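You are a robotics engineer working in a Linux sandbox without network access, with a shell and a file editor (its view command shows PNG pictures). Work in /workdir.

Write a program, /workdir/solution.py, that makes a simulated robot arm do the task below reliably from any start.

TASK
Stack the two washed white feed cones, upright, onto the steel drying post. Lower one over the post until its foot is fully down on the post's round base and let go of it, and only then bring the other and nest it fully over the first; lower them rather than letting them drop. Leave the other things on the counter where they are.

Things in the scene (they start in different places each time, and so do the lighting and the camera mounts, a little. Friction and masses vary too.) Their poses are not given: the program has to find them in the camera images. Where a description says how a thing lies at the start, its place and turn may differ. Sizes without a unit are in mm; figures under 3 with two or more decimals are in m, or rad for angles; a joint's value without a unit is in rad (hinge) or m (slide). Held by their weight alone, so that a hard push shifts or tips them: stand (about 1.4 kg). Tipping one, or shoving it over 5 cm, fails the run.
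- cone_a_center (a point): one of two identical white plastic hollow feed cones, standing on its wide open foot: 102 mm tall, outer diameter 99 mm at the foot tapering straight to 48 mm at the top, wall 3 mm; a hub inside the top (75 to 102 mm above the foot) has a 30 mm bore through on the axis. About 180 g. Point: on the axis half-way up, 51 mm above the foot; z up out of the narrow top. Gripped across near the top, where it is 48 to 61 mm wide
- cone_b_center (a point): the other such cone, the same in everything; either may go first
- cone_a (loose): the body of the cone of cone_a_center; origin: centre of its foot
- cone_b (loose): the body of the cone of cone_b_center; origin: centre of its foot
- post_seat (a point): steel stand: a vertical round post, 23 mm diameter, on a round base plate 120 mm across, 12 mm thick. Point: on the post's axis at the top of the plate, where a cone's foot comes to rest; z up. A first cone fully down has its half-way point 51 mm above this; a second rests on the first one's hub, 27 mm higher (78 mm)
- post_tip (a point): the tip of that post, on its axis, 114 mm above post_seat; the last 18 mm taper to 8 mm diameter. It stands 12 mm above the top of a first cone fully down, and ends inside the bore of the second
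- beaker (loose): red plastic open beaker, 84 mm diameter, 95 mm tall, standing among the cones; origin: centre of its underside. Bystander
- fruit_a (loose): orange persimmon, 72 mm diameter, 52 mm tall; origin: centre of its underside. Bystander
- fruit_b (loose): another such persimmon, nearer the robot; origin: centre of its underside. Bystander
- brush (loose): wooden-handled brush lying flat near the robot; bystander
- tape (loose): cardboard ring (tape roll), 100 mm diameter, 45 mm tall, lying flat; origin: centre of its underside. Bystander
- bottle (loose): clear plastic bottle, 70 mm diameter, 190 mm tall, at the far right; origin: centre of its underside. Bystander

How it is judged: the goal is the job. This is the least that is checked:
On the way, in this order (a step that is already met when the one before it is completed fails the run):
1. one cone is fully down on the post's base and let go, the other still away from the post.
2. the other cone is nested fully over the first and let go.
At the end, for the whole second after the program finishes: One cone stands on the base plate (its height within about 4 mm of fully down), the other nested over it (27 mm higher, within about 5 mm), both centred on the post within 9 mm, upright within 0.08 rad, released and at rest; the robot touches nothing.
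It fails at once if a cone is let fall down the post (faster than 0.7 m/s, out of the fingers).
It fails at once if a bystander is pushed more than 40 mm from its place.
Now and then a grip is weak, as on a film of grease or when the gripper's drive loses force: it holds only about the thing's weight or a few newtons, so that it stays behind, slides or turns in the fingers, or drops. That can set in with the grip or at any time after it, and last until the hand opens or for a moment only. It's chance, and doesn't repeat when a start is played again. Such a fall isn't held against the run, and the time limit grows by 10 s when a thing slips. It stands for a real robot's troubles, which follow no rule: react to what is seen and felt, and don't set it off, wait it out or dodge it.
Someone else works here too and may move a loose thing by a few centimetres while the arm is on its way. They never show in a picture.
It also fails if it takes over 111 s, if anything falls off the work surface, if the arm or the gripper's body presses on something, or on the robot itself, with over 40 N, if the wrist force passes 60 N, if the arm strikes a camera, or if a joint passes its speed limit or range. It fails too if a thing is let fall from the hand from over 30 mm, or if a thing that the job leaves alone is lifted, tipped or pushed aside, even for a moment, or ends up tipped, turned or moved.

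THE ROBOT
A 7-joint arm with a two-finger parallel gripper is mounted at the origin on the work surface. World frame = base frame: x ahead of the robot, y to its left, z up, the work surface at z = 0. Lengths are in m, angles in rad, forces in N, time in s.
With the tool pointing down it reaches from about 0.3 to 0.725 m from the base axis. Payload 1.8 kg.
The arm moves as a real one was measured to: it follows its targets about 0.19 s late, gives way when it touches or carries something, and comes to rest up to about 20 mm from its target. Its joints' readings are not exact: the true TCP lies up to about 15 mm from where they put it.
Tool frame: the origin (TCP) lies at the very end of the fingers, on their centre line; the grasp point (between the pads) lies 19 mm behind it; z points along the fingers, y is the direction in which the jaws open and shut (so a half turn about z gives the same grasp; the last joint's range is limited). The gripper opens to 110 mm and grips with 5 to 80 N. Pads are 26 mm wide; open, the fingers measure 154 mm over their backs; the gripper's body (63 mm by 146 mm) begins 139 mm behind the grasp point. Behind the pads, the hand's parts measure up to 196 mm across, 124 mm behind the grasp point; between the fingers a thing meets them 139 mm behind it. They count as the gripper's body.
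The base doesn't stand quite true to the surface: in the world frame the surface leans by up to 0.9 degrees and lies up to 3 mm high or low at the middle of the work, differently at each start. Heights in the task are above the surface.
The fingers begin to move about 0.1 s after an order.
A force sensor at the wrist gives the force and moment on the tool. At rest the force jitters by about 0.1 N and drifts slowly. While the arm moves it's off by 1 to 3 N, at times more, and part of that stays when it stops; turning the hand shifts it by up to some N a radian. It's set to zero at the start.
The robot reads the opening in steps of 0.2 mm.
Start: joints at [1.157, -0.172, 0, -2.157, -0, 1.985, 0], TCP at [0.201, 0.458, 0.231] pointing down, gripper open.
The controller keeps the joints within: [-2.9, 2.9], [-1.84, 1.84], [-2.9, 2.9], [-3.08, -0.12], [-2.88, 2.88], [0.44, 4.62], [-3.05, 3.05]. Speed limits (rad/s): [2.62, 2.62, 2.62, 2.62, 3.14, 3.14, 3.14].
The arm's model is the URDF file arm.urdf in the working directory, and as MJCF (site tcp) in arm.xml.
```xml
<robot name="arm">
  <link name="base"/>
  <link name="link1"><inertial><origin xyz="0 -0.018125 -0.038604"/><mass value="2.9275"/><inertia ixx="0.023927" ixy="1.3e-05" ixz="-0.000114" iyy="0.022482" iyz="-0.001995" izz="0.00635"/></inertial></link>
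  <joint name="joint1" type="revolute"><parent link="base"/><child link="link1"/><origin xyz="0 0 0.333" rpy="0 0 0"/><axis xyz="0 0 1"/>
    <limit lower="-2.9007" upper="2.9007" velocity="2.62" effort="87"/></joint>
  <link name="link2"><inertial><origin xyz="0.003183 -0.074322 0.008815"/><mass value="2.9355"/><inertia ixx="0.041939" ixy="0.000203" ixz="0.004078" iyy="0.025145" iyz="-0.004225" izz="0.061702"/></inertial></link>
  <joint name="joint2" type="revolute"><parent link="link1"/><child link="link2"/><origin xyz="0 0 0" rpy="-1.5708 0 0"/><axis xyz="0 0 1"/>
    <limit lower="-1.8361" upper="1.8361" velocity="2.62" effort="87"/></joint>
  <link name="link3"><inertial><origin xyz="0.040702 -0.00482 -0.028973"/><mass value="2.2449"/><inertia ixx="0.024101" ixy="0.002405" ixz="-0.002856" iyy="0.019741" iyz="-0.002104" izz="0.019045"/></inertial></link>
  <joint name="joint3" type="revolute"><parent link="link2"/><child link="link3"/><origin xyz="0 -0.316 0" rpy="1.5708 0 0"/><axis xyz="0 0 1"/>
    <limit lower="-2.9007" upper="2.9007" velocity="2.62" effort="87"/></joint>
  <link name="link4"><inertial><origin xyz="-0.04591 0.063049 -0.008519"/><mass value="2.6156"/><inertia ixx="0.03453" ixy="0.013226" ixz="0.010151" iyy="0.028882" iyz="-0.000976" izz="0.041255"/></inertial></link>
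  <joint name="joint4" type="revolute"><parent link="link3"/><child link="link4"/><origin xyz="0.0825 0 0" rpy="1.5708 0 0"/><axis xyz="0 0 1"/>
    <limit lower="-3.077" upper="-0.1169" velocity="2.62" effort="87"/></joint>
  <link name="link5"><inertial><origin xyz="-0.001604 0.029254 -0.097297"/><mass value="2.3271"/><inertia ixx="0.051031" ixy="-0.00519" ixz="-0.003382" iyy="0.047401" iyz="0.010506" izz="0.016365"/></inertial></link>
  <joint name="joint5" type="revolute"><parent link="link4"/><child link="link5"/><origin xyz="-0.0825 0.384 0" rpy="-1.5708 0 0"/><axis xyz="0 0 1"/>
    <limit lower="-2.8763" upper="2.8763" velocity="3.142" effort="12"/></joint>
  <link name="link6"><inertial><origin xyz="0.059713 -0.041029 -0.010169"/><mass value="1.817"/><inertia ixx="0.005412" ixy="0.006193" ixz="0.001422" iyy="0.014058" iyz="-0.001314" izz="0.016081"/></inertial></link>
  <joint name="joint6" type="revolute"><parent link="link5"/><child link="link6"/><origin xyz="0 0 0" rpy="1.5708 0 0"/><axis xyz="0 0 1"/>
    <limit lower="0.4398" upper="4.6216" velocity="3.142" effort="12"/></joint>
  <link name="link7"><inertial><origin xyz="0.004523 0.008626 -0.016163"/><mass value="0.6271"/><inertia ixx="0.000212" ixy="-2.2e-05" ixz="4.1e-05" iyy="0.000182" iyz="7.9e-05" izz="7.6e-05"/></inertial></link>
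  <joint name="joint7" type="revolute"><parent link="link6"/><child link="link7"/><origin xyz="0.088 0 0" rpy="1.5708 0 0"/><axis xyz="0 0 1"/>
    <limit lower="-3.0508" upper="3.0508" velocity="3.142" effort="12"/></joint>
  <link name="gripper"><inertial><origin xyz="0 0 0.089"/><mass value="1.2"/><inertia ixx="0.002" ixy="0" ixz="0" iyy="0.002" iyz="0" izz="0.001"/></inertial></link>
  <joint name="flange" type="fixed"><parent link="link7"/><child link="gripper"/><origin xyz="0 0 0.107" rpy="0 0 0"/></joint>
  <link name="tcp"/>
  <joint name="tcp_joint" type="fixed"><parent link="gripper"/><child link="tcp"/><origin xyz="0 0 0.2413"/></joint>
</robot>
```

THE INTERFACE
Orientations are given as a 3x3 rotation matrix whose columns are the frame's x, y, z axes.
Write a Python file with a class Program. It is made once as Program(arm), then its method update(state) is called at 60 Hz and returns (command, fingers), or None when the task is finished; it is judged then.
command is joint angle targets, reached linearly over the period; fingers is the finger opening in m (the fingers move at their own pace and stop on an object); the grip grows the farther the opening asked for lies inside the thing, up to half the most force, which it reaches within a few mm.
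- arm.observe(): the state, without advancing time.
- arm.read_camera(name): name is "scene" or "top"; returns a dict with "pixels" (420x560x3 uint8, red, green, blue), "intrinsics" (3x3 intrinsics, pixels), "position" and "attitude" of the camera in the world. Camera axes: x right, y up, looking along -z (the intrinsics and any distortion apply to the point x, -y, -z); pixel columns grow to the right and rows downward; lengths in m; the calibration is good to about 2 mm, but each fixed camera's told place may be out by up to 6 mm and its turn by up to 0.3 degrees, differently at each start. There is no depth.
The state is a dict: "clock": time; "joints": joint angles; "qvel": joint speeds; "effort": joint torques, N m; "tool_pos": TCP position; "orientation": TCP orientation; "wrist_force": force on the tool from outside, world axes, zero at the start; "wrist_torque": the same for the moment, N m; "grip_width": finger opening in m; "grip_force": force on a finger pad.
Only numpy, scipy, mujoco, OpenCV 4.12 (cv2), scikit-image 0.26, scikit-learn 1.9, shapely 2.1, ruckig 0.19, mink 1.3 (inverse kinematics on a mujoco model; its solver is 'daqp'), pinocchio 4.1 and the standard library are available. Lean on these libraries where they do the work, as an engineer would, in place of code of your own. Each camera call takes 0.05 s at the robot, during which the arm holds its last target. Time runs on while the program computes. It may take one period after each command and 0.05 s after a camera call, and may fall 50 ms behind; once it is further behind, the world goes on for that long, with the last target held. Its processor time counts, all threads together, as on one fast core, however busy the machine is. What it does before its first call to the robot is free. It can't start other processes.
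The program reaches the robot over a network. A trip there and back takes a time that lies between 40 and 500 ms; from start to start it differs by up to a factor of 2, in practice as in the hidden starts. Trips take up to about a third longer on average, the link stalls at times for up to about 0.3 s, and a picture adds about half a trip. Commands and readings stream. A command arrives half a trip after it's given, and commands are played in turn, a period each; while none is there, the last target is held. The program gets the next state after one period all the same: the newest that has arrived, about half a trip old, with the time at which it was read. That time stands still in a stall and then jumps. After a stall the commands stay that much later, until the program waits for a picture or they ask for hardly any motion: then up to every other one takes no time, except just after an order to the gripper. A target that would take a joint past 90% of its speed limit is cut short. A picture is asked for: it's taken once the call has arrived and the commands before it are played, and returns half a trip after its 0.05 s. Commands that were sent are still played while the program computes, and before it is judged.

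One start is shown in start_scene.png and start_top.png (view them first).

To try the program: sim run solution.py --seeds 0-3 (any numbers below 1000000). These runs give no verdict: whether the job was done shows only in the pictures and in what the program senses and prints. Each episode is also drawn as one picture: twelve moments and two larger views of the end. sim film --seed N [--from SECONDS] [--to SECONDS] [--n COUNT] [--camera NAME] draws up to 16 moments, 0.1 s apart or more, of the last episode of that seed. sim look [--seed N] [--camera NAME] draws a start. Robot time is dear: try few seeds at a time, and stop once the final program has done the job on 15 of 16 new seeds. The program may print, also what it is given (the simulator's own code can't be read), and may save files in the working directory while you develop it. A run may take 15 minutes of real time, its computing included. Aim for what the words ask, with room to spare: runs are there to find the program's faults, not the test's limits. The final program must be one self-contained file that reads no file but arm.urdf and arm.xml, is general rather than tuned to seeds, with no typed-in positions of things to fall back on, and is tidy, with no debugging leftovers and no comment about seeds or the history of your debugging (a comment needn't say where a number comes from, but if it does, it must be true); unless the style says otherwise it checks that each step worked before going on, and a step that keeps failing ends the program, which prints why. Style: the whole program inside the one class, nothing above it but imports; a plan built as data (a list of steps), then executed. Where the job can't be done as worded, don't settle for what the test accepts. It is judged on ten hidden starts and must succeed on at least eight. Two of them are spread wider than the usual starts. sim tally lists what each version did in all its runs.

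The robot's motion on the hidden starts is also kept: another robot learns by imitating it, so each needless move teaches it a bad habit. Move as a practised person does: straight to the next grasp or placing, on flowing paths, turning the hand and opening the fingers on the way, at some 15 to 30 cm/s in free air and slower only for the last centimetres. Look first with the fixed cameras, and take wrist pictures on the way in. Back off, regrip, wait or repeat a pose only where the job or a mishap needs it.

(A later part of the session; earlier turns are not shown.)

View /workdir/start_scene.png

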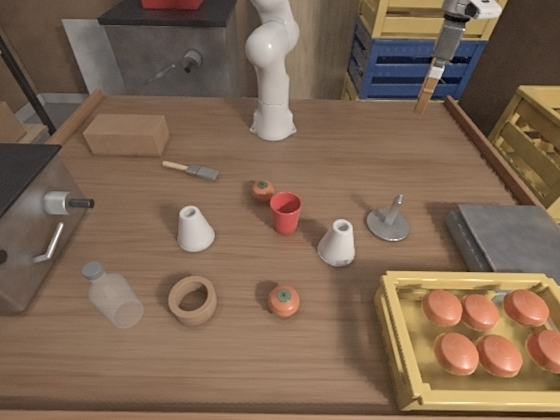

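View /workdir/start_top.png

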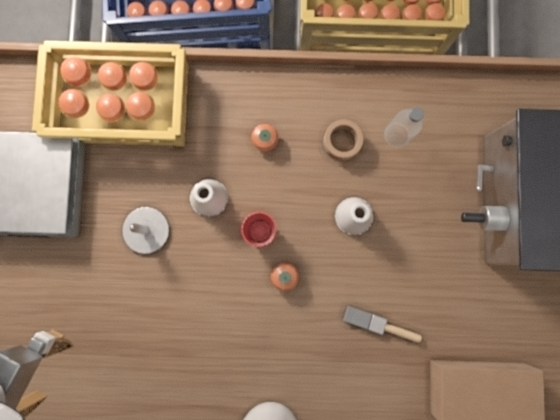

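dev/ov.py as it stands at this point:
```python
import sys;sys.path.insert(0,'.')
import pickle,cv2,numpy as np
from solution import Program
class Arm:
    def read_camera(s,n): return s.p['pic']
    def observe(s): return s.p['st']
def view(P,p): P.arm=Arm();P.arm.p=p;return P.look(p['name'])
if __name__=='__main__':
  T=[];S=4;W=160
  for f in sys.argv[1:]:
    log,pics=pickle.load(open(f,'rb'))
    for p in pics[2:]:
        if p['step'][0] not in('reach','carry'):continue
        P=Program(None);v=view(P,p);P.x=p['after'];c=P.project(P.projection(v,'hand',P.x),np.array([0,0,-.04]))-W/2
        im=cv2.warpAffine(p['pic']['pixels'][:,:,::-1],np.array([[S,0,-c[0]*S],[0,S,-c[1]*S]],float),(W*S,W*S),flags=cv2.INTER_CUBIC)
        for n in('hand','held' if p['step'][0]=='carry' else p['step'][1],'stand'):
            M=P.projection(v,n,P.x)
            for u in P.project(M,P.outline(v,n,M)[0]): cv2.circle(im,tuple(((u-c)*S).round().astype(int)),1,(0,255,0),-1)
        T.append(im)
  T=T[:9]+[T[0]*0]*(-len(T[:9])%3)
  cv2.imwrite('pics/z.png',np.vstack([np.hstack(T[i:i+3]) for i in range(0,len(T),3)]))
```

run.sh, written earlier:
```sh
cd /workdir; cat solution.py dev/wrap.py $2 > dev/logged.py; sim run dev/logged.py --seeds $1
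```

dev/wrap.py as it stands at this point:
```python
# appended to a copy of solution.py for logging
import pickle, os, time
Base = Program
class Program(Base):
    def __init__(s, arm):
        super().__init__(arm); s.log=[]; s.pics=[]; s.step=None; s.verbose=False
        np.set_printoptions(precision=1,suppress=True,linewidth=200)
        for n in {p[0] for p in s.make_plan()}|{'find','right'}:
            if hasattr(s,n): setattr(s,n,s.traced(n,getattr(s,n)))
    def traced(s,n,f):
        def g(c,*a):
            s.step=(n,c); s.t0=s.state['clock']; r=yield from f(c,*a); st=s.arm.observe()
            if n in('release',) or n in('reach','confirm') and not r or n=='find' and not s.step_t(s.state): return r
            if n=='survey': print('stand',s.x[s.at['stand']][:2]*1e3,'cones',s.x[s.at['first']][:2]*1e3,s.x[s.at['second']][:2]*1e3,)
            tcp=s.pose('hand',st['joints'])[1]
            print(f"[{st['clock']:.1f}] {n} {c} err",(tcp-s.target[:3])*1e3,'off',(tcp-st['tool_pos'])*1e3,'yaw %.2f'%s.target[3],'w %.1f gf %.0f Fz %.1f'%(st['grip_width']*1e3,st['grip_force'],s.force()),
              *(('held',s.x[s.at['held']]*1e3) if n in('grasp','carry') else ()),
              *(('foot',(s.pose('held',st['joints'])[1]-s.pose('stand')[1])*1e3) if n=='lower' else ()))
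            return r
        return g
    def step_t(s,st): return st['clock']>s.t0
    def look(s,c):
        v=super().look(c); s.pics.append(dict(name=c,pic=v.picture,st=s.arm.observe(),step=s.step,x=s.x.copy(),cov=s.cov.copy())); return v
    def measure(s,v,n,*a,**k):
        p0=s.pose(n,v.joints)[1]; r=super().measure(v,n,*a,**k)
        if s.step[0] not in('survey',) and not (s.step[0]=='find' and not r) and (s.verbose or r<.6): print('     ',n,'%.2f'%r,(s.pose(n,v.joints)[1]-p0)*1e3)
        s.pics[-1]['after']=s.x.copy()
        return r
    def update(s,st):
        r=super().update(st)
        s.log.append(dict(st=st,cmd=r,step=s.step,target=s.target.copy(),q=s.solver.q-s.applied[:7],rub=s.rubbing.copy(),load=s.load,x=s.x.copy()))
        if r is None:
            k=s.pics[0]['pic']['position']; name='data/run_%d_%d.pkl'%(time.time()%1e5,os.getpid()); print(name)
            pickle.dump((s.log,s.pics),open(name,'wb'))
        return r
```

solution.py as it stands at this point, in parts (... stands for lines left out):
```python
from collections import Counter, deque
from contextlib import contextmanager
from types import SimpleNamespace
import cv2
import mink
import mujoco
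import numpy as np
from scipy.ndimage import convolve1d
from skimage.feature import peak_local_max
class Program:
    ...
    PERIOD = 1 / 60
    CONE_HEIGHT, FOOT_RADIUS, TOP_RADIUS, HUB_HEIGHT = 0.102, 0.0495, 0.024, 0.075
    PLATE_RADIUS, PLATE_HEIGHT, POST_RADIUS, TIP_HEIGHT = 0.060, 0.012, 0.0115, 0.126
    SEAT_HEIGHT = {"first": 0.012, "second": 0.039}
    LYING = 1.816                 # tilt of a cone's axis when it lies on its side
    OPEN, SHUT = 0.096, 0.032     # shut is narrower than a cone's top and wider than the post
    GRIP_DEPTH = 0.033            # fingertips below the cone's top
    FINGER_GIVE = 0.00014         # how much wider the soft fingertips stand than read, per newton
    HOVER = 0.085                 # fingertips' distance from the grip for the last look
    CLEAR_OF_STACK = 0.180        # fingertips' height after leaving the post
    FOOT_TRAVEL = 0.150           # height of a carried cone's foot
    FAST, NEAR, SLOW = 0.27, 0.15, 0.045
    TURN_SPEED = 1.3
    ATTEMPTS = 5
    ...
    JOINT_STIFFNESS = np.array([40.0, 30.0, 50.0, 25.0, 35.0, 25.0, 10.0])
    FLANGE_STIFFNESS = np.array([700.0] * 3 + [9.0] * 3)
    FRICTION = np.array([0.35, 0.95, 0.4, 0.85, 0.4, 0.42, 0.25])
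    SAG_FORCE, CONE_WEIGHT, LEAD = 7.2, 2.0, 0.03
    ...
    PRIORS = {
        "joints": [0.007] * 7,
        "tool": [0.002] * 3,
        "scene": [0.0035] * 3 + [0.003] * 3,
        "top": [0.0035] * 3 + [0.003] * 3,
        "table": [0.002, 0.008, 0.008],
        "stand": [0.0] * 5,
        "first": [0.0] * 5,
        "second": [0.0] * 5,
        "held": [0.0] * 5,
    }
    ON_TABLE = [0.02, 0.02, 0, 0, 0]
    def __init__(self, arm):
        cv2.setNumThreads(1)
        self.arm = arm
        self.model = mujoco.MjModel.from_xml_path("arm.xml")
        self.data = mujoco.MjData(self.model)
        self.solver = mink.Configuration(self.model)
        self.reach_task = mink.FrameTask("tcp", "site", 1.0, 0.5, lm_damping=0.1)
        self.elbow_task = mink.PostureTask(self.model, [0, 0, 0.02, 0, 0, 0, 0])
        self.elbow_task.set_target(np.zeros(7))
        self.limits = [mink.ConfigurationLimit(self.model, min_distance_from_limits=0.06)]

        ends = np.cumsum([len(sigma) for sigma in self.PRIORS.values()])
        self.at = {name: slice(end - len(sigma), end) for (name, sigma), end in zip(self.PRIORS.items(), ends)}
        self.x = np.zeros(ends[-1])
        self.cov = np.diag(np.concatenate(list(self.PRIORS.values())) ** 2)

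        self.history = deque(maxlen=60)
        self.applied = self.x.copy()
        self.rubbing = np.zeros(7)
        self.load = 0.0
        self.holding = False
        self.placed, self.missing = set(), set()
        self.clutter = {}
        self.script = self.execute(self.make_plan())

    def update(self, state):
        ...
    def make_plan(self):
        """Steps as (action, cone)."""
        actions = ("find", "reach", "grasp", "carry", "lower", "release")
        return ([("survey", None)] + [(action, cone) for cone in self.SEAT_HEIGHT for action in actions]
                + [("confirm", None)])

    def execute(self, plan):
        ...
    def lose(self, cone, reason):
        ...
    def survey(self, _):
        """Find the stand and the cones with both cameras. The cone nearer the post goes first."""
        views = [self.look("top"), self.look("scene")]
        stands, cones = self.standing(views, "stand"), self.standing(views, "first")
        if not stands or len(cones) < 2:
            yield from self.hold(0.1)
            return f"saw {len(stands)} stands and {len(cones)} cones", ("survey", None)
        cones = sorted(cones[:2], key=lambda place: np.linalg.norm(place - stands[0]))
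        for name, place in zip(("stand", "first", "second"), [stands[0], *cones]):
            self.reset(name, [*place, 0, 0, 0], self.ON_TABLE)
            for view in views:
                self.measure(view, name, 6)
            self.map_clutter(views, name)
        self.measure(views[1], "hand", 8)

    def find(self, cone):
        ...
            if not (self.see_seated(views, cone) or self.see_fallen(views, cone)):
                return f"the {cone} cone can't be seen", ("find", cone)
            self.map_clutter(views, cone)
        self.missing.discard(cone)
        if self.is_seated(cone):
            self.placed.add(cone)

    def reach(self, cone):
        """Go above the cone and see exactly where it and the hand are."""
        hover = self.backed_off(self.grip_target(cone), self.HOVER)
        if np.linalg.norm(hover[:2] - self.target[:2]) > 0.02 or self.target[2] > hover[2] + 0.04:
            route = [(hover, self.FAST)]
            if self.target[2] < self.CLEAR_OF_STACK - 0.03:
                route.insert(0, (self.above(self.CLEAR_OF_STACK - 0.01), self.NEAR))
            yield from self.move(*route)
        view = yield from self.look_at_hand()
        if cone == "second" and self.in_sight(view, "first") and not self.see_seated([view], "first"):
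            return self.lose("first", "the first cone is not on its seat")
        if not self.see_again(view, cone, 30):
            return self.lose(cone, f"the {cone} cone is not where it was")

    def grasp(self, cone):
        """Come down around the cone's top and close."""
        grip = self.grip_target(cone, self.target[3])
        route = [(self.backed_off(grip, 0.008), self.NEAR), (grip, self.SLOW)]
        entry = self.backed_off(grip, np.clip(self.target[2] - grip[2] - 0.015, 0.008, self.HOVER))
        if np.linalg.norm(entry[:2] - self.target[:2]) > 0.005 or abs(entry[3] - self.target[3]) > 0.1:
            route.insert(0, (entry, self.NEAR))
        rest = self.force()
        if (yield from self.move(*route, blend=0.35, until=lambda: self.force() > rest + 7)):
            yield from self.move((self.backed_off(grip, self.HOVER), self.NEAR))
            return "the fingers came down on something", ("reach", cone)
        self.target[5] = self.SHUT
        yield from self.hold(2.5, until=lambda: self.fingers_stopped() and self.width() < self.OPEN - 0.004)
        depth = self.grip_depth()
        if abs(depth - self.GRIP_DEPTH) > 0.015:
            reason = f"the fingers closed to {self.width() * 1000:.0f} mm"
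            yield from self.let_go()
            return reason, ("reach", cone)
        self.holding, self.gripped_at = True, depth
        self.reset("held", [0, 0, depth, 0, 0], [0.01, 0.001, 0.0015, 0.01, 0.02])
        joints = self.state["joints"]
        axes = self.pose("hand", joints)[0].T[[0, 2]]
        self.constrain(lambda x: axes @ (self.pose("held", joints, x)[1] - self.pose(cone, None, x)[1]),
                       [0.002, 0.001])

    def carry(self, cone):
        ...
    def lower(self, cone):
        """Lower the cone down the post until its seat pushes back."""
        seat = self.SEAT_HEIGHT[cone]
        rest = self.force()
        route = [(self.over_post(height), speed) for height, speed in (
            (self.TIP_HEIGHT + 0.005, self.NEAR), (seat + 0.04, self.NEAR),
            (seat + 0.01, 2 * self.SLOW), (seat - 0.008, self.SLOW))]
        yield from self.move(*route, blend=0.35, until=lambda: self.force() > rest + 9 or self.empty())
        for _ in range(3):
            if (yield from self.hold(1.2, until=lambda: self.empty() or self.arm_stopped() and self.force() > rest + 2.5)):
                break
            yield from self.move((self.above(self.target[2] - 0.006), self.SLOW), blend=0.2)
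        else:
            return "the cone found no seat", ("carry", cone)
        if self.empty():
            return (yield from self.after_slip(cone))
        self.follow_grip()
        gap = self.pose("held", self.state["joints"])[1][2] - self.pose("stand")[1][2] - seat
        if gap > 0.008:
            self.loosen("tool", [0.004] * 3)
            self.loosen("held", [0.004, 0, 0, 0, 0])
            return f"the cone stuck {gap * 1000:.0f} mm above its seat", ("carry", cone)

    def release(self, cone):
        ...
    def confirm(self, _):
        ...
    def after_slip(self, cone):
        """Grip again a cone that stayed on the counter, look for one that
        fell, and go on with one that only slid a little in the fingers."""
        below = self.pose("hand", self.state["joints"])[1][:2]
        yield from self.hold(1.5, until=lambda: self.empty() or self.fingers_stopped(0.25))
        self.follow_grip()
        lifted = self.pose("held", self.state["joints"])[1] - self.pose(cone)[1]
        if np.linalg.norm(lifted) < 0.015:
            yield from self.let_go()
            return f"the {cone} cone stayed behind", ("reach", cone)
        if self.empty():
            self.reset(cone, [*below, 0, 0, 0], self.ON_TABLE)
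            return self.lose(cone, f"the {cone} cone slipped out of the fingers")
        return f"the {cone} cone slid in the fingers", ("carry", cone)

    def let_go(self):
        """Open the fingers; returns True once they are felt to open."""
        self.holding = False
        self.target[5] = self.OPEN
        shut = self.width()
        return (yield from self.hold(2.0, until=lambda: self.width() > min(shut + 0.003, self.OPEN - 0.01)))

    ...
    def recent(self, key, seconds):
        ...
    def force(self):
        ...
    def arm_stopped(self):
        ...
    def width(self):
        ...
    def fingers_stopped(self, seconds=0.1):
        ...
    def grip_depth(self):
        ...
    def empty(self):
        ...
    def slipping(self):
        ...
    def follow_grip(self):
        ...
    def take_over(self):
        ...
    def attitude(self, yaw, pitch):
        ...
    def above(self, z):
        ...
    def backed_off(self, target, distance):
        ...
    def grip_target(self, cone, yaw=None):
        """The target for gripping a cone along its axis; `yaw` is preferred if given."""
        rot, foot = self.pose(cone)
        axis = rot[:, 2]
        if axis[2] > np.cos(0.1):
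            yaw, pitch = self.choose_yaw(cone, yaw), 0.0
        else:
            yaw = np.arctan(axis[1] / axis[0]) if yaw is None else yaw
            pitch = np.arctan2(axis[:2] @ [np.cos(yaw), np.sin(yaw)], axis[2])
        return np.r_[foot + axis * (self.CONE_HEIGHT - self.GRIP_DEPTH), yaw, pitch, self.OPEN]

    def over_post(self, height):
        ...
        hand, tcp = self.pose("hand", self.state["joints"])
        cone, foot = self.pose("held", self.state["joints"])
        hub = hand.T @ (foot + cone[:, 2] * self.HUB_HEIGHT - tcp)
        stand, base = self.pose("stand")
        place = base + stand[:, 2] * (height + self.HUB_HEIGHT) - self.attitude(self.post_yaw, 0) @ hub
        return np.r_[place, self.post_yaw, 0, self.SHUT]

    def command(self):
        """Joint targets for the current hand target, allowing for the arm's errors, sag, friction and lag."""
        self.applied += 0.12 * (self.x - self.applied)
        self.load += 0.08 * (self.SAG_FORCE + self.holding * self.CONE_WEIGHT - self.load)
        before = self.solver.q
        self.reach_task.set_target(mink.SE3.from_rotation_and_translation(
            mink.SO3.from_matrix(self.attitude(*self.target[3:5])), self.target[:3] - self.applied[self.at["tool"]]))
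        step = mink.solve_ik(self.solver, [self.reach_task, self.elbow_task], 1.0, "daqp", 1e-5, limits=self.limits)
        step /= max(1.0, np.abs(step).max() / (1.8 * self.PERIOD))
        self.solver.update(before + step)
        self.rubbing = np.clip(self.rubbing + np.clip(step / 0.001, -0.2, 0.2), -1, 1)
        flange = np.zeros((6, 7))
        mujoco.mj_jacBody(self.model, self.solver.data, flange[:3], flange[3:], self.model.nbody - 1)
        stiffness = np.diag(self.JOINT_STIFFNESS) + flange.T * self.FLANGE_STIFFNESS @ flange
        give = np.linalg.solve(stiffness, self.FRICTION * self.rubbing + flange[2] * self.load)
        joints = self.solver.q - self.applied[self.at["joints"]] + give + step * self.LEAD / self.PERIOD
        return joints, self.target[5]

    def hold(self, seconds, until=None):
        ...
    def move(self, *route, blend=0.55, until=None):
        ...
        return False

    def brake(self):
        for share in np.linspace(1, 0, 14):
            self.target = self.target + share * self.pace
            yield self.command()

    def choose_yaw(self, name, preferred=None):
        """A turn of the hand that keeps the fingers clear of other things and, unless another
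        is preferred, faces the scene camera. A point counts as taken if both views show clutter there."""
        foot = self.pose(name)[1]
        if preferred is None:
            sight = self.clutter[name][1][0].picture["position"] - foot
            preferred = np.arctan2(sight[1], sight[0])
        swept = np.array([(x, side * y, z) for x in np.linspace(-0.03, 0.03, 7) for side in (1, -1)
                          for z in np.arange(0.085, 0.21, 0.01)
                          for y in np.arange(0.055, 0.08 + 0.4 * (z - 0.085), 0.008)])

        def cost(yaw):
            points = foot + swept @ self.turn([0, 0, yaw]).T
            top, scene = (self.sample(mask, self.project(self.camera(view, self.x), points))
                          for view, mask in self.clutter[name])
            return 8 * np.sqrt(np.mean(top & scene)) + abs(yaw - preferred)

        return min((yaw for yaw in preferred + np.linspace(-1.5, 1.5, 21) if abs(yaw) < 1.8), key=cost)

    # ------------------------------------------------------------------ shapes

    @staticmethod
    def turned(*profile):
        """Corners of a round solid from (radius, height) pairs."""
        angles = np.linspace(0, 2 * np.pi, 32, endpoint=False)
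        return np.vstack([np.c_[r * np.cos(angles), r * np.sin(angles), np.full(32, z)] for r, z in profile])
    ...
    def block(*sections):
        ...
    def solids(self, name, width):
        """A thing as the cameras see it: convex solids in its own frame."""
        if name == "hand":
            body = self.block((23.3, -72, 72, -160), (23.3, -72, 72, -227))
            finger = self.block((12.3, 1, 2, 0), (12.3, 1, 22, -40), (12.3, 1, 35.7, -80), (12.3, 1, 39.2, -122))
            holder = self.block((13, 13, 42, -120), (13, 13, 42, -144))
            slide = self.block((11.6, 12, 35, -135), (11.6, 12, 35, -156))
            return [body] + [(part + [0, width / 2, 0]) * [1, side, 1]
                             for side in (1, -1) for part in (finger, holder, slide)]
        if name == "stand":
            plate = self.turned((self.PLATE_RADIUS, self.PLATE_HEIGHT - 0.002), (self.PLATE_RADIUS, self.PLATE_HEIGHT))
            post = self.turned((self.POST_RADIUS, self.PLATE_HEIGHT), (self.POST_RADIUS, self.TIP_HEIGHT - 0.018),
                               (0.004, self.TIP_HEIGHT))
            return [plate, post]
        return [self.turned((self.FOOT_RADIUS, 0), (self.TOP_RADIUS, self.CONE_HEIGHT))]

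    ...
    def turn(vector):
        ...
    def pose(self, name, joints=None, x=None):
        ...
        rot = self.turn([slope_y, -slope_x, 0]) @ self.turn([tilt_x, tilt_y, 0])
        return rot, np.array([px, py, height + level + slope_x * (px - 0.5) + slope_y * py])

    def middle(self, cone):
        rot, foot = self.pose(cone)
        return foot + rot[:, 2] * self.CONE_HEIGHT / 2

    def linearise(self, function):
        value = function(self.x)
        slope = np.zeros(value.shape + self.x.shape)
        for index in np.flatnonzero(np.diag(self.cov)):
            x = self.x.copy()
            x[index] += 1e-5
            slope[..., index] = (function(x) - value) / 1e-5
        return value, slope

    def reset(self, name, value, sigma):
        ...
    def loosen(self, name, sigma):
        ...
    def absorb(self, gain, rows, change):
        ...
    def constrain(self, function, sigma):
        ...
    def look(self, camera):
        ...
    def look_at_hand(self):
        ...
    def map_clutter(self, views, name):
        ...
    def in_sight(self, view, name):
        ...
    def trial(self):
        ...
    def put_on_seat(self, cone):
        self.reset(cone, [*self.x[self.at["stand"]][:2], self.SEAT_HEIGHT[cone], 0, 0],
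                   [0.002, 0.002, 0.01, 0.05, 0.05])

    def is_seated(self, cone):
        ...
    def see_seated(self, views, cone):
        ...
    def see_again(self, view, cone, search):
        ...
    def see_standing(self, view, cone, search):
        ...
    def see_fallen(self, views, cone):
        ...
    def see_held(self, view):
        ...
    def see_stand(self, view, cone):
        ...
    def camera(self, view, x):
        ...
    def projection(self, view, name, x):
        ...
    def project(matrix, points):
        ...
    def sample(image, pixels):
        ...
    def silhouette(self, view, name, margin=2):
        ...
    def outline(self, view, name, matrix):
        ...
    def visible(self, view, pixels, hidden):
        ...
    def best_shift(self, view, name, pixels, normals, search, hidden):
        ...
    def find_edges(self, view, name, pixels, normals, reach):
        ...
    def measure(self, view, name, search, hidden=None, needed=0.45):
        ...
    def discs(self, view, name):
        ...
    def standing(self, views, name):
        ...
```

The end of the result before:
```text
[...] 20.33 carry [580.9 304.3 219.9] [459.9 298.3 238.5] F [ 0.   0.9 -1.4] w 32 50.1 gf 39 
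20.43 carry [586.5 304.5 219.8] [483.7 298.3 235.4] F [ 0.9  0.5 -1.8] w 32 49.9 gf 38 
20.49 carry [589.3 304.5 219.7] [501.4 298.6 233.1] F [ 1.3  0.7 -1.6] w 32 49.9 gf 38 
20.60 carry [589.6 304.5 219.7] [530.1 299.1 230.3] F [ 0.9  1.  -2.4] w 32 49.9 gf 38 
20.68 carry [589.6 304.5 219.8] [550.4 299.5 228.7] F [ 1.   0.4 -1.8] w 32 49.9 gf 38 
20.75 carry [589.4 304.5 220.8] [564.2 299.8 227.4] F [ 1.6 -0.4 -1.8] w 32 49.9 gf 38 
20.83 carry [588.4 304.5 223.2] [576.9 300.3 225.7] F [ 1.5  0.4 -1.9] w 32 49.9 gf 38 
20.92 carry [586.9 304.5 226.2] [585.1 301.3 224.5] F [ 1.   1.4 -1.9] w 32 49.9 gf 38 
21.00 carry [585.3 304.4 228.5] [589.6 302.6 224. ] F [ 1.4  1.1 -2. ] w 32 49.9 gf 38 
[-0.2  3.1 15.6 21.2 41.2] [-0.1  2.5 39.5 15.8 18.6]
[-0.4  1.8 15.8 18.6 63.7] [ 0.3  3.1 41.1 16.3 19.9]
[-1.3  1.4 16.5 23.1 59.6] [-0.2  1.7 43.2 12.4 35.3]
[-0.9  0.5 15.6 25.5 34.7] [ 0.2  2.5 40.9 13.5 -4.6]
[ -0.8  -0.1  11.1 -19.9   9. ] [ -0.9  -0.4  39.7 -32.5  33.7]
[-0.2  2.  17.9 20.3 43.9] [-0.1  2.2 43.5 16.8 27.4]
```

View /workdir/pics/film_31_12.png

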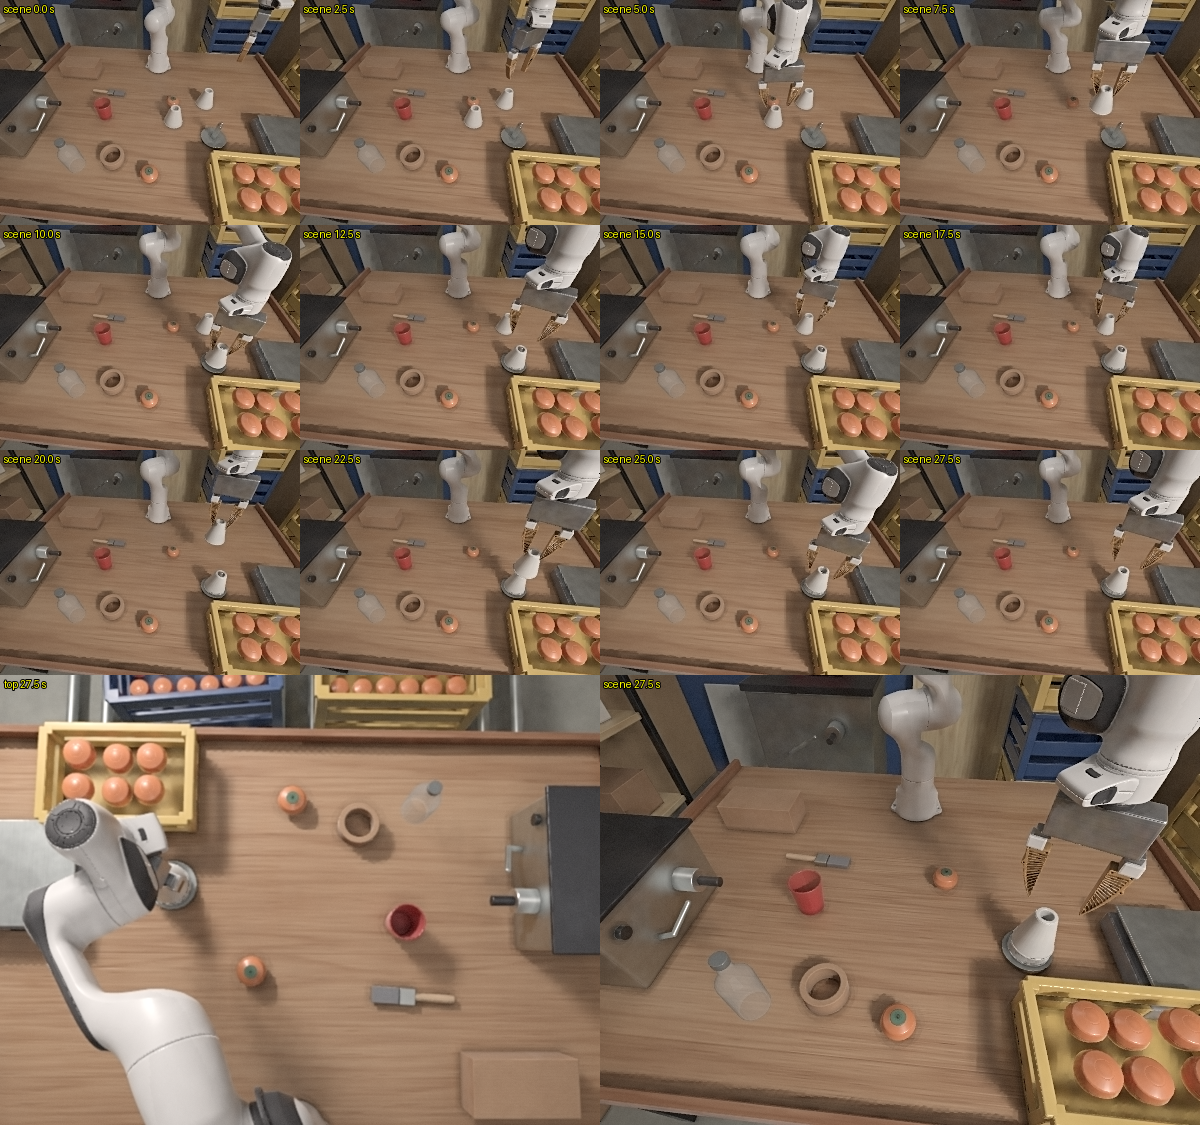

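```bash
cd /workdir; cat > dev/conecal.py <<'E'
import sys;sys.path[:0]=['.','dev']
import pickle,glob,numpy as np
from solution import Program
from ov import view
np.set_printoptions(precision=2,suppress=True,linewidth=200)
A={'top':[],'scene':[],'held':[],'seat':[]}
for f in sorted(glob.glob('data/run*'))[8:]:
    log,pics=pickle.load(open(f,'rb'));P=Program(None)
    for k,p in enumerate(pics):
        v=view(P,p);P.x=(pics[1] if k<2 else p)['after'].copy()
        names={'survey':['first','second'],'carry':['held'],'confirm':['second']}.get(p['step'][0],[])
        for n in names:
            if p['step'][0]=='confirm':P.put_on_seat(n)
            if n=='held':P.x[P.at['held']][3:]=0
            M=P.projection(v,n,P.x);pts,nr=P.outline(v,n,M);px=P.project(M,pts);keep=P.visible(v,px,P.silhouette(v,'hand'));o,t=P.find_edges(v,n,px,nr,2.);k2=keep&(t>.5)
            A[{'survey':v.name,'carry':'held','confirm':'seat'}[p['step'][0]]].append(np.c_[pts[:,2],o][k2])
for n,a in A.items():
    a=np.vstack(a);b=[-1,1e-4,.005,.02,.04,.06,.08,.097,.1019,1]
    print(n,np.array([np.median(a[(a[:,0]>=l)&(a[:,0]<h),1]) for l,h in zip(b,b[1:])]))
E
python dev/conecal.py 2>/dev/null
```

```text
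top [ 0.06  0.77 -0.41 -0.15 -0.77 -0.19 -0.11  0.24 -0.07]
scene [-0.15  0.2   0.22 -0.06 -0.07 -0.17 -0.37 -0.34 -0.43]
held [-0.26  0.68  0.14 -0.05 -0.11   nan -1.99 -0.44 -0.15]
seat [-0.52  0.51  1.01  0.36  0.15  0.28  0.01 -0.37  0.32]
```

```bash
cd /workdir; python - <<'E'
s=open('solution.py').read()
def rep(a,b):
    global s
    assert s.count(a)==1,a
    s=s.replace(a,b)
rep("return [self.turned((self.FOOT_RADIUS, 0), (self.TOP_RADIUS, self.CONE_HEIGHT))]",
    "return [self.turned((self.FOOT_RADIUS - 0.0005, 0.0005), (self.FOOT_RADIUS, 0.003),\n                            (self.TOP_RADIUS - 0.0006, self.CONE_HEIGHT - 0.0005))]")
rep("[0.002, 0.002, 0.01, 0.05, 0.05]","[0.002, 0.002, 0.01, 0.02, 0.02]")
rep('("find", "reach", "grasp"','("find", "stand_up", "reach", "grasp"')
rep("""        self.measure(views[1], "hand", 8)
""","""            self.spot[name] = self.pose(name)[1]
        self.measure(views[1], "hand", 8)
""")
rep("        self.clutter = {}\n","        self.clutter, self.spot = {}, {}\n")
a=s.index("    def reach(self"); b=s.index("        rest = self.force()\n        if (yield from self.move(*route, blend=0.35")
s=s[:a]+'''    def stand_up(self, cone):
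        """Take a cone that has toppled with the hand leaning one way, and set
        it on its foot, where it first stood, with the hand leaning the other."""
        if not self.toppled(cone):
            return None
        way = self.plan_stand_up(cone)
        if way is None:
            return self.lose(cone, f"the toppled {cone} cone is out of reach")
        self.toppled_grip, down = way
        trouble = (yield from self.reach(cone)) or (yield from self.grasp(cone))
        if not trouble:
            high = np.r_[down[:2], self.CLEAR_OF_STACK + 0.05, down[3:]]
            route = (self.above(high[2]), self.NEAR), (high, self.FAST), (down + [0, 0, 0.025, 0, 0, 0], self.NEAR)
            if (yield from self.move(*route, until=self.empty)):
                trouble = "the cone slipped", None
        if trouble:
            return self.lose(cone, trouble[0])
        yield from self.hold(0.5)
        rest = self.force()
        yield from self.move((down - [0, 0, 0.012, 0, 0, 0], self.SLOW), until=lambda: self.force() > rest + 4)
        yield from self.let_go()
        clear = self.backed_off(self.target, self.HOVER)
        yield from self.move((clear, self.NEAR), (np.r_[clear[:2], self.CLEAR_OF_STACK, clear[3:]], self.NEAR))
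        self.reset(cone, [*self.spot[cone][:2], 0, 0, 0], self.ON_TABLE)

    def reach(self, cone):
        """Go above the cone and see exactly where it and the hand are."""
        hover = self.backed_off(self.grip_target(cone), self.HOVER)
        away = hover - self.target
        if np.linalg.norm(away[:2]) > 0.02 or away[2] < -0.04 or abs(away[4]) > 0.1:
            route = [(hover, self.FAST)]
            if hover[2] < self.TIP_HEIGHT + 0.01:
                route.insert(0, (np.r_[hover[:2], self.CLEAR_OF_STACK, hover[3:]], self.FAST))
            if self.target[2] < self.CLEAR_OF_STACK - 0.03:
                route.insert(0, (self.above(self.CLEAR_OF_STACK - 0.01), self.NEAR))
            yield from self.move(*route)
        view = yield from self.look_at_hand()
        if cone == "second" and self.in_sight(view, "first") and not self.see_seated([view], "first"):
            return self.lose("first", "the first cone is not on its seat")
        if not self.see_again(view, cone, 30):
            return self.lose(cone, f"the {cone} cone is not where it was")

    def grasp(self, cone):
        """Come down around the cone's top and close."""
        grip = self.grip_target(cone, self.target[3])
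        route = [(self.backed_off(grip, 0.008), self.NEAR), (grip, self.SLOW)]
        ahead = (grip - self.target)[:3] @ self.attitude(*grip[3:5])[:, 2]
        entry = self.backed_off(grip, max(ahead - 0.015, 0.008))
        if np.linalg.norm(entry[:2] - self.target[:2]) > 0.005 or abs(entry[3] - self.target[3]) > 0.1:
            route.insert(0, (entry, self.NEAR))
'''+s[b:]
rep('''        self.holding, self.gripped_at = True, depth
        self.reset("held", [0, 0, depth, 0, 0], [0.01, 0.001, 0.0015, 0.01, 0.02])
        joints = self.state["joints"]
        axes = self.pose("hand", joints)[0].T[[0, 2]]
''','''        self.holding, self.gripped_at, self.grip_height = True, depth, grip[2]
        if self.toppled(cone):
            return None
        self.reset("held", [0, 0, depth, 0, 0], [0.01, 0.001, 0.0015, 0.01, 0.02])
        joints = self.state["joints"]
        axes = self.pose("hand", joints)[0].T[[0, 2]]
''')
a=s.index('        below = self.pose("hand"'); b=s.index("    def let_go")
s=s[:a]+'''        below = self.pose("hand", self.state["joints"])[1][:2]
        at_pickup = np.linalg.norm(below - self.middle(cone)[:2]) < 0.025
        unlifted = at_pickup and self.target[2] < self.grip_height + 0.012
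        if not unlifted:
            yield from self.hold(1.5, until=lambda: self.empty() or self.fingers_stopped(0.25))
        if unlifted or at_pickup and self.empty():
            yield from self.let_go()
            return f"the {cone} cone stayed behind", ("reach", cone)
        if self.empty():
            self.reset(cone, [*below, 0, 0, 0], self.ON_TABLE)
            return self.lose(cone, f"the {cone} cone slipped out of the fingers")
        self.follow_grip()
        return f"the {cone} cone slid in the fingers", ("carry", cone)

'''+s[b:]
rep('''        axis = rot[:, 2]
        if axis[2] > np.cos(0.1):
''','''        axis = rot[:, 2]
        point = foot + axis * (self.CONE_HEIGHT - self.GRIP_DEPTH)
        if self.toppled(cone):
            return np.r_[point, 0, 0, 0] + self.toppled_grip
        if axis[2] > np.cos(0.1):
''')
rep("return np.r_[foot + axis * (self.CONE_HEIGHT - self.GRIP_DEPTH), yaw, pitch, self.OPEN]","return np.r_[point, yaw, pitch, self.OPEN]")
rep("""gripping a cone along its axis; `yaw` is preferred if given.""","""gripping a cone near its top; `yaw` is preferred if given.""")
# IK helper
rep('''        self.reach_task.set_target(mink.SE3.from_rotation_and_translation(
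            mink.SO3.from_matrix(self.attitude(*self.target[3:5])), self.target[:3] - self.applied[self.at["tool"]]))
        step = mink.solve_ik(self.solver, [self.reach_task, self.elbow_task], 1.0, "daqp", 1e-5, limits=self.limits)
''','''        step = self.joint_step(self.solver, self.target - np.r_[self.applied[self.at["tool"]], 0, 0, 0])
''')
rep('''    def command(self):''','''    def joint_step(self, solver, target):
        self.reach_task.set_target(mink.SE3.from_rotation_and_translation(
            mink.SO3.from_matrix(self.attitude(*target[3:5])), target[:3]))
        return mink.solve_ik(solver, [self.reach_task, self.elbow_task], 1.0, "daqp", 1e-5, limits=self.limits)

    def can_follow(self, *targets):
        """Whether the arm can pass through the targets in turn, keeping its wrist off its base."""
        solver = mink.Configuration(self.model, self.solver.q)
        for start, end in zip((self.target, *targets), targets):
            for target in [*np.linspace(start, end, 20), end, end]:
                solver.update(solver.q + self.joint_step(solver, target))
            wrist = solver.data.body("link6").xpos
            if np.linalg.norm(self.reach_task.compute_error(solver)) > 0.003 or np.hypot(*wrist[:2]) < 0.25:
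                return False
        return True

    def command(self):''')
a=s.index("    def choose_yaw"); b=s.index("    # ------------------------------------------------------------------ shapes")
s=s[:a]+'''    def crowding(self, name, target):
        """How much of the room that the hand needs at a target near the named
        thing is taken. A point counts as taken if both views show clutter there."""
        points = target[:3] + self.hand_room @ self.attitude(*target[3:5]).T
        top, scene = (self.sample(mask, self.project(self.camera(view, self.x), points))[:, 0]
                      for view, mask in self.clutter[name])
        return np.sqrt(np.sum((top & scene) * (points[:, 2] < 0.21)) / 1000)

    def choose_yaw(self, name, preferred=None):
        """A turn of the hand that keeps it clear of other things and,
        unless another is preferred, faces the scene camera."""
        point = self.pose(name)[1] + [0, 0, self.CONE_HEIGHT - self.GRIP_DEPTH]
        if preferred is None:
            sight = self.clutter[name][1][0].picture["position"] - point
            preferred = np.arctan2(sight[1], sight[0])
        return min((yaw for yaw in preferred + np.linspace(-1.5, 1.5, 21) if abs(yaw) < 1.8),
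                   key=lambda yaw: 8 * self.crowding(name, np.r_[point, yaw, 0]) + abs(yaw - preferred))

    def plan_stand_up(self, cone):
        """The least crowded way to stand a toppled cone up that the arm can follow:
        the grip relative to its point on the cone's axis, and the target for setting down."""
        rot, foot = self.pose(cone)
        axis = rot[:, 2]
        along = self.CONE_HEIGHT - self.GRIP_DEPTH
        yaw = np.arctan(axis[1] / axis[0])
        tilt = np.arctan2(axis[:2] @ [np.cos(yaw), np.sin(yaw)], axis[2])
        side = np.sign(tilt)
        ways = []
        for lean in (0.2, 0.4, 0.6, 0.8, 1.0):
            # The cone meets the pads' corners. What tilt is left at the end, it loses by its own weight.
            left = max(abs(tilt) - lean - 1.2, min(0.1, abs(tilt) - lean))
            pitch, end_pitch = side * lean, side * (lean + left) - tilt
            offset = side * 0.011 * self.attitude(yaw, pitch)[:, 0]
            grip = np.r_[offset, yaw, pitch, self.OPEN]
            at_grip = np.r_[foot + axis * along, 0, 0, 0] + grip
            for end_yaw in np.linspace(-2.0, 2.0, 11):
                point = self.spot[cone] + [0, 0, self.FOOT_RADIUS * np.sin(left)]
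                point -= along * self.attitude(end_yaw, side * left)[:, 2]
                down = np.r_[point + side * 0.011 * self.attitude(end_yaw, end_pitch)[:, 0], end_yaw, end_pitch, self.SHUT]
                cost = (8 * (self.crowding(cone, at_grip) + self.crowding(cone, down))
                        + 2 * left + abs(lean - 0.8) + 0.2 * abs(end_yaw - yaw))
                ways.append((cost, grip, at_grip, down))
        for _, grip, at_grip, down in sorted(ways, key=lambda way: way[0]):
            lift = [0, 0, 0.15, 0, 0, 0]
            if self.can_follow(self.backed_off(at_grip, self.HOVER) + lift, at_grip, at_grip + lift, down + lift,
                               down, self.backed_off(down, self.HOVER)):
                return grip, down
        return None

'''+s[b:]
rep('''        ends = np.cumsum([len(sigma)''','''        # Points that fill the open fingers and the hand's body, with a margin.
        x, y, z = np.mgrid[-0.04:0.041:0.01, -0.12:0.121:0.008, -0.01:-0.36:-0.01].reshape(3, -1)
        fingers = (np.abs(x) < 0.035) & (np.abs(y) > 0.05) & (np.abs(y) < 0.076 - 0.4 * z) & (z > -0.15)
        self.hand_room = np.c_[x, y, z][fingers | (z <= -0.15) & (np.abs(y) < 0.09)]

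        ends = np.cumsum([len(sigma)''')
rep('''    def linearise''','''    def toppled(self, cone):
        return self.pose(cone)[0][2, 2] < np.cos(0.75)

    def linearise''')
open('solution.py','w').write(s)
E
cat > dev/topple.py <<'E'
Logged = Program
class Program(Logged):
    """Test only: lays the first cone on its side once."""
    done=False
    def carry(s,c):
        if not s.done:
            s.done=True; s.verbose=True
            rng=np.random.default_rng(int(abs(s.x[25])*1e6)); side=rng.choice([-1,1])
            t=s.target.copy(); t[2]+=.11; yield from s.move((t.copy(),.2))
            t[3]=rng.uniform(-1.5,1.5); 
            if np.cos(t[3])*side>.3: side=-side
            t[4]=side*.95; u=t.copy(); u[2]=.083; print('topple',t[3],t[4])
            yield from s.move((t,.2),(u,.12)); yield from s.hold(.5)
            yield from s.let_go(); yield from s.hold(.5); yield from s.move((s.backed_off(s.target,.1),.15))
            return s.lose(c,'test')
        return (yield from super().carry(c))
E
sed -i "s/              \*(('held'/              *(('pose',s.x[s.at[c]]*1e3,'pitch %.2f'%s.target[4]) if n in('find','stand_up') else ()),\n&/; s/n=='find' and not s.step_t/n in('find','stand_up') and not s.step_t/" dev/wrap.py
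bash dev/run.sh 10-11 dev/topple.py
```

```text
seed 10: ran (55.28 s, 0.91 s of it while the program computed)
  peaks (forces smoothed over 0.04 s; joint_speed as a share of its limit): {'wrist_N': 5.71, 'joint_speed': 0.68}
  printed:
    stand [515.5 229.4] cones [453.6  -6.2] [ 397.4 -311.2]
    [0.9] survey None err [ 1.5 -4.2 -3.4] off [ 1.5 -4.2 -3.4] yaw 1.16 w 110.4 gf 0 Fz 0.0
    [5.9] grasp first err [0.1 2.6 0.2] off [-6.4  4.7 -6.3] yaw 0.06 w 58.6 gf 39 Fz -1.2 held [-0.7 -0.  32.4  0.  -0.2]
    topple -1.259155395407076 -0.95
    [12.1] carry first err [  8.3 -18.8 -16.6] off [-6.  -1.3 -4.9] yaw -1.26 w 95.9 gf 0 Fz -0.2 held [-0.7 -0.  32.4  0.  -0.2]
    'carry' failed: test.
          hand 0.88 [-1.2  1.2 -0.3]
          hand 0.79 [ 0.1 -0.7 -1. ]
          stand 0.72 [-0.1  0.1 -0. ]
          first 0.86 [ -5.9  12.1 -11.7]
          first 0.35 [ 0.1 -2.1 -8.5]
          first 0.84 [-0.   0.   0.4]
          first 0.37 [ 0.2 -0.  -0.2]
          first 0.89 [ -1.9  13.4 -18.1]
          first 0.46 [ 0.4  2.2 12.4]
          first 0.86 [ 0.1 -0.1 -0.7]
          first 0.50 [-0.1  0.1  2.4]
          first 0.88 [  9.8  11.5 -14.7]
          first 0.47 [ 0.4  1.6 10. ]
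          first 0.86 [ 0.2  0.2 -0.3]
          first 0.45 [-0.1  0.1  1.4]
          first 0.86 [ 4.9 15.4 -9.6]
          first 0.45 [0.1 0.7 5.7]
          first 0.84 [-0.   0.1 -0.4]
          first 0.46 [-0.  -0.4  0.3]
          first 0.89 [ 1.4  1.  -3.9]
          first 0.93 [0.4 0.3 3.6]
          first 0.91 [-0.2  0.2 -0.1]
          first 0.94 [ 0.2 -0.4  0. ]
          first 0.99 [-0.   9.1 11.3]
          first 0.91 [ 0.3  0.2 -9.5]
          first 0.98 [0.1 0.  1.3]
          first 0.92 [ 0.2  0.1 -1. ]
          first 0.97 [  0.1   8.8 -12.7]
          first 0.78 [ -0.1   7.4 -68.6]
          first 0.27 [-0.3  1.1 22.1]
          first 0.92 [ 1.4 -5.6 -1.1]
          first 0.38 [-8.7 18.3 -0.8]
          first 0.49 [ 1.7 20.2  9.3]
          first 0.33 [ -0.1 -22.3  19.8]
          first 0.39 [ -1.5   5.  -42.1]
          first 0.34 [0.5 2.8 1.1]
          first 0.31 [-0.5 -2.  -1.6]
          first 0.40 [  6.2 -22.1  13.8]
          first 0.34 [ -4.8 -17.8  16.4]
          first 0.36 [  2.5 -19.7  10.3]
          first 0.42 [ -2.  -27.3   7.5]
          first 0.41 [  1.3   3.4 -29.5]
          first 0.40 [ 1.3 -0.7  0.3]
          first 0.40 [-0.8 -1.1  3. ]
          first 0.36 [-13.9  -6.   25.3]
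          first 0.29 [  1.8  14.1 -64. ]
          first 0.29 [-1.6 -1.2 -0.1]
          first 0.27 [ 0.4  0.3 -1.8]
          first 0.32 [ 9.2  7.1 22.9]
          first 0.51 [  2.2   5.  -26.1]
          first 0.34 [ 0.7 -0.4  0.5]
          first 0.48 [-0.1  0.4  0.9]
          first 0.49 [ 1.8  0.7 18.2]
          first 0.34 [ -0.9  12.7 -56.6]
          first 0.45 [0.2 1.7 0.6]
          first 0.34 [ 1.2 -1.  -3.6]
          first 0.28 [ 10.1   3.7 -19.2]
          first 0.49 [-0.3  1.  11.5]
          first 0.26 [ 0.8 -2.1 -0.7]
          first 0.49 [0.1 1.9 2.3]
          first 0.29 [-18.    8.1 -10.1]
          first 0.26 [  0.6   2.4 -21.5]
          first 0.31 [0.9 0.3 0. ]
    [17.9] find first err [ 2.5 -1.1 -1.4] off [-8.  -1.5 -7.9] yaw 1.16 w 110.4 gf 0 Fz 1.1 pose [  457.2   -25.5    49.7 -1764.1  -466.6] pitch 0.00
          hand 0.91 [-2.7 -0.1 -1.5]
          first 0.98 [1.2 0.2 0.4]
    [23.2] grasp first err [-0.5 -0.6  0.7] off [-10.   -0.9  -7.4] yaw -1.31 w 56.9 gf 39 Fz 1.2 held [-0.7  0.  32.6  0.  -0.2]
    [31.1] stand_up first err [  1.4  -0.8 -28.7] off [-3.2  7.3 -3.9] yaw -1.20 w 95.9 gf 0 Fz -0.4 pose [453.4  -6.3   0.    0.    0. ] pitch 0.92
          hand 0.79 [1.6 1.2 1.2]
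          first 0.89 [-4.5  6.7  0. ]
    [35.0] grasp first err [-0.   0.   0.2] off [-6.6  5.3 -6.9] yaw 0.06 w 58.6 gf 39 Fz -1.2 held [-0.4  0.  32.4  0.  -0.1]
          hand 0.86 [ 1.3  0.9 -1. ]
          held 0.85 [ 0.4  0.3 -0. ]
          stand 0.78 [0.1 0.1 0. ]
    [37.7] carry first err [ 0.2  3.2 -1.3] off [-6.6  6.5 -8.8] yaw -0.37 w 58.6 gf 39 Fz -1.4 held [-0.7  0.1 32.4  7.3  8.3]
    [39.7] lower first err [-0.5  1.6  7.3] off [-7.4  4.9 -8.7] yaw -0.37 w 58.6 gf 39 Fz 3.7 foot [ 0.4  2.2 11.4]
          hand 0.55 [-2.4  0.8  0.7]
          first 0.83 [-0.1  0.4  0.8]
          second 0.95 [ 0.1 -0.3 -0. ]
    [45.8] grasp second err [0.3 0.1 0.2] off [-3.   9.2 -7.2] yaw 0.49 w 58.3 gf 39 Fz -1.3 held [-1.  -0.  32.2  0.  -0.3]
          hand 0.88 [ 1.2 -0.4 -0.7]
          held 0.82 [-1.8  1.5  0.3]
          stand 0.70 [0.1 0.1 0.1]
    [49.7] carry second err [ 0.   1.6 -1.2] off [-6.5  6.1 -8.5] yaw -0.37 w 58.3 gf 39 Fz -1.3 held [-3.2 -0.1 32.4  8.7 -0.3]
    [51.5] lower second err [-0.5  2.   7.9] off [-7.   5.  -8.4] yaw -0.37 w 58.3 gf 39 Fz 4.2 foot [-0.2  2.8 39.1]
          hand 0.87 [ 0.8 -1.2  1.1]
          second 0.72 [0.1 0.6 0.9]
    Both cones are on the post.
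    data/run_19079_15098.pkl
seed 11: ran (55.76 s, 0.93 s of it while the program computed)
  peaks (forces smoothed over 0.04 s; joint_speed as a share of its limit): {'wrist_N': 7.19, 'joint_speed': 0.63}
  printed:
    stand [ 483.7 -317.6] cones [538.8   5.8] [476.9 239.6]
    [0.8] survey None err [-7.1 -6.4 -4.7] off [-7.1 -6.4 -4.7] yaw 1.16 w 110.4 gf 0 Fz 0.0
    [5.8] grasp first err [-0.1 -1.5  0.3] off [-9.6  2.4 -6.1] yaw 0.08 w 57.8 gf 39 Fz -1.4 held [-0.5 -0.  31.5  0.  -0.2]
    topple -1.3026097773427758 -0.95
    [12.0] carry first err [  6.1 -15.7 -14.4] off [-6.8 -3.9 -2.3] yaw -1.30 w 95.9 gf 0 Fz -1.1 held [-0.5 -0.  31.5  0.  -0.2]
    'carry' failed: test.
          hand 0.84 [-1.9  4.2 -4.7]
          hand 0.74 [-0.1  0.9 -0.3]
          stand 0.91 [-0.3 -0.2 -0.4]
          first 0.87 [ -5.1 -17.3   3.9]
          first 0.35 [ 0.3  0.4 -2.2]
          first 0.87 [-0.1 -0.1  0.6]
          first 0.36 [-0.1 -0.3  0.8]
          first 0.87 [-10.9 -15.1   7.6]
          first 0.33 [ 0.5  1.1 -5.5]
          first 0.88 [ 0.  -0.2  0.5]
          first 0.37 [ 0.2  0.1 -0.8]
          first 0.86 [-1.7 -3.5 15.2]
          first 0.72 [  0.8   2.3 -12.1]
          first 0.87 [ 0.1 -0.1  1. ]
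          first 0.73 [ 0.2  0.2 -1.3]
          first 0.86 [  1.7 -16.6   1.6]
          first 0.35 [-0.1 -0.1  0.8]
          first 0.86 [-0.2 -0.1  0. ]
          first 0.34 [0.  0.1 0.1]
          first 0.83 [  7.4 -11.2 -13.8]
          first 0.38 [-0.   0.6  1.1]
          first 0.82 [ 0.7 -0.5 -0.8]
          first 0.39 [-0.3 -0.2  5.5]
          first 0.94 [-14.6   3.9   5.6]
          first 0.92 [ 0.6 -0.1 -5.1]
          first 0.93 [ 0.  -0.1  1. ]
          first 0.92 [ 0.1 -0.  -1.2]
          first 0.93 [-12.2   3.   -8.8]
          first 0.64 [ -8.2   6.3 -49.8]
          first 0.29 [-0.9  0.   7.4]
          first 0.64 [ 1.9 -2.4 -0.7]
          first 0.60 [ -1.3  11.6 -25.8]
          first 0.90 [ 0.4 -2.9 22.9]
          first 0.94 [1.9 2.3 1.2]
          first 0.93 [-0.1 -0.3  1.5]
          first 0.44 [-12.5   8.5  10.9]
          first 0.41 [-0.8  3.3 -9.6]
          first 0.41 [ 1.7  1.2 19.6]
          first 0.32 [-14.3  14.9   4.7]
          first 0.39 [  1.4  -5.3 -24.5]
          first 0.27 [-14.8  14.    2.3]
          first 0.41 [11.8 -0.6 10.8]
          first 0.47 [  2.1  -4.1 -13.3]
          first 0.40 [-0.1  0.5  0.1]
          first 0.45 [-0.1 -0.8 -1.4]
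          first 0.49 [  5.1  -4.5 -11.5]
          first 0.36 [ -0.2  -6.6 -27.2]
          first 0.49 [-1.3 -0.3 -1. ]
          first 0.35 [-0.   0.1 -0.5]
          first 0.52 [-15.6  12.   39.9]
          first 0.41 [-5.2 16.4 33.5]
          first 0.29 [  0.5 -24.  -77.6]
          first 0.33 [-0.5  2.4 -0.1]
          first 0.41 [-0.1 -2.6 -6. ]
          first 0.35 [ -5.    2.5 -21.9]
          first 0.32 [  0.3  -4.  -17.6]
          first 0.30 [ 2.4  2.2 -1. ]
          first 0.39 [-1.  -0.6  0.5]
    [17.7] find first err [ 1.3  0.5 -0.3] off [-9.8 -1.3 -7.6] yaw 1.16 w 110.4 gf 0 Fz 0.7 pose [  541.5    -0.2    47.8 -1585.3  -915.9] pitch 0.00
          hand 0.88 [-1.1 -0.4 -1.4]
          first 0.94 [ 0.8 -0.1  0.3]
    [22.7] grasp first err [3.9 2.6 6.6] off [-11.2   0.4  -9.1] yaw -1.05 w 55.2 gf 34 Fz 6.3 held [-0.7 -0.  31.8  0.  -0.2]
    [30.8] stand_up first err [  1.6  -1.9 -28.8] off [-4.6  5.6 -5.4] yaw -1.60 w 95.9 gf 0 Fz -0.4 pose [534.6   5.7   0.    0.    0. ] pitch 1.13
          hand 0.79 [1.9 0.9 2.6]
          first 0.91 [ 1.7 26.4 -0. ]
    [35.0] grasp first err [-0.3  1.8 -0.1] off [-7.9  4.5 -6.4] yaw 0.08 w 58.6 gf 39 Fz -1.4 held [ 0.1 -0.  32.6  0.   0. ]
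          hand 0.63 [-0.   0.7 -1. ]
          held 0.97 [2.9 3.  0.2]
          stand 0.92 [-0.1 -0.1 -0.1]
    [38.1] carry first err [-0.1  1.5 -1.3] off [-0.9  7.1 -7.8] yaw 0.60 w 58.6 gf 39 Fz -1.7 held [ 0.6 -1.2 32.5 -8.7 50. ]
    [40.1] lower first err [0.9 1.3 7.7] off [-2.8  7.8 -7.7] yaw 0.60 w 58.6 gf 39 Fz 5.4 foot [ 4.4  3.1 12.1]
          hand 0.84 [-0.7 -0.2  0.4]
          first 0.98 [-0.2  0.2 -1.2]
          second 0.71 [ 0.3  0.2 -0.1]
    [46.3] grasp second err [-1.   1.2 -0.1] off [-9.9  2.  -6.4] yaw -0.36 w 58.3 gf 39 Fz -1.1 held [ 1.5  0.  32.3  0.   0.4]
          hand 0.66 [-0.5  0.  -1. ]
          held 0.95 [1.7 2.3 0. ]
          stand 1.00 [-0.1  0.  -0.1]
    [50.1] carry second err [-0.1  0.6 -1.2] off [-1.6  6.9 -7.9] yaw 0.60 w 58.3 gf 39 Fz -0.7 held [ 2.5 -0.8 32.3  0.2 24.5]
    [51.9] lower second err [1.4 0.7 8. ] off [-3.1  7.4 -7.9] yaw 0.60 w 58.3 gf 39 Fz 4.4 foot [ 2.9  2.1 39.2]
          hand 0.52 [-0.4 -0.1 -0.5]
          second 0.85 [-0.1  0.2 -1.2]
    Both cones are on the post.
    data/run_19071_15100.pkl
seed 10 drawn, picture: /workdir/pics/film_33_10.png
seed 11 drawn, picture: /workdir/pics/film_33_11.png
2 run
```

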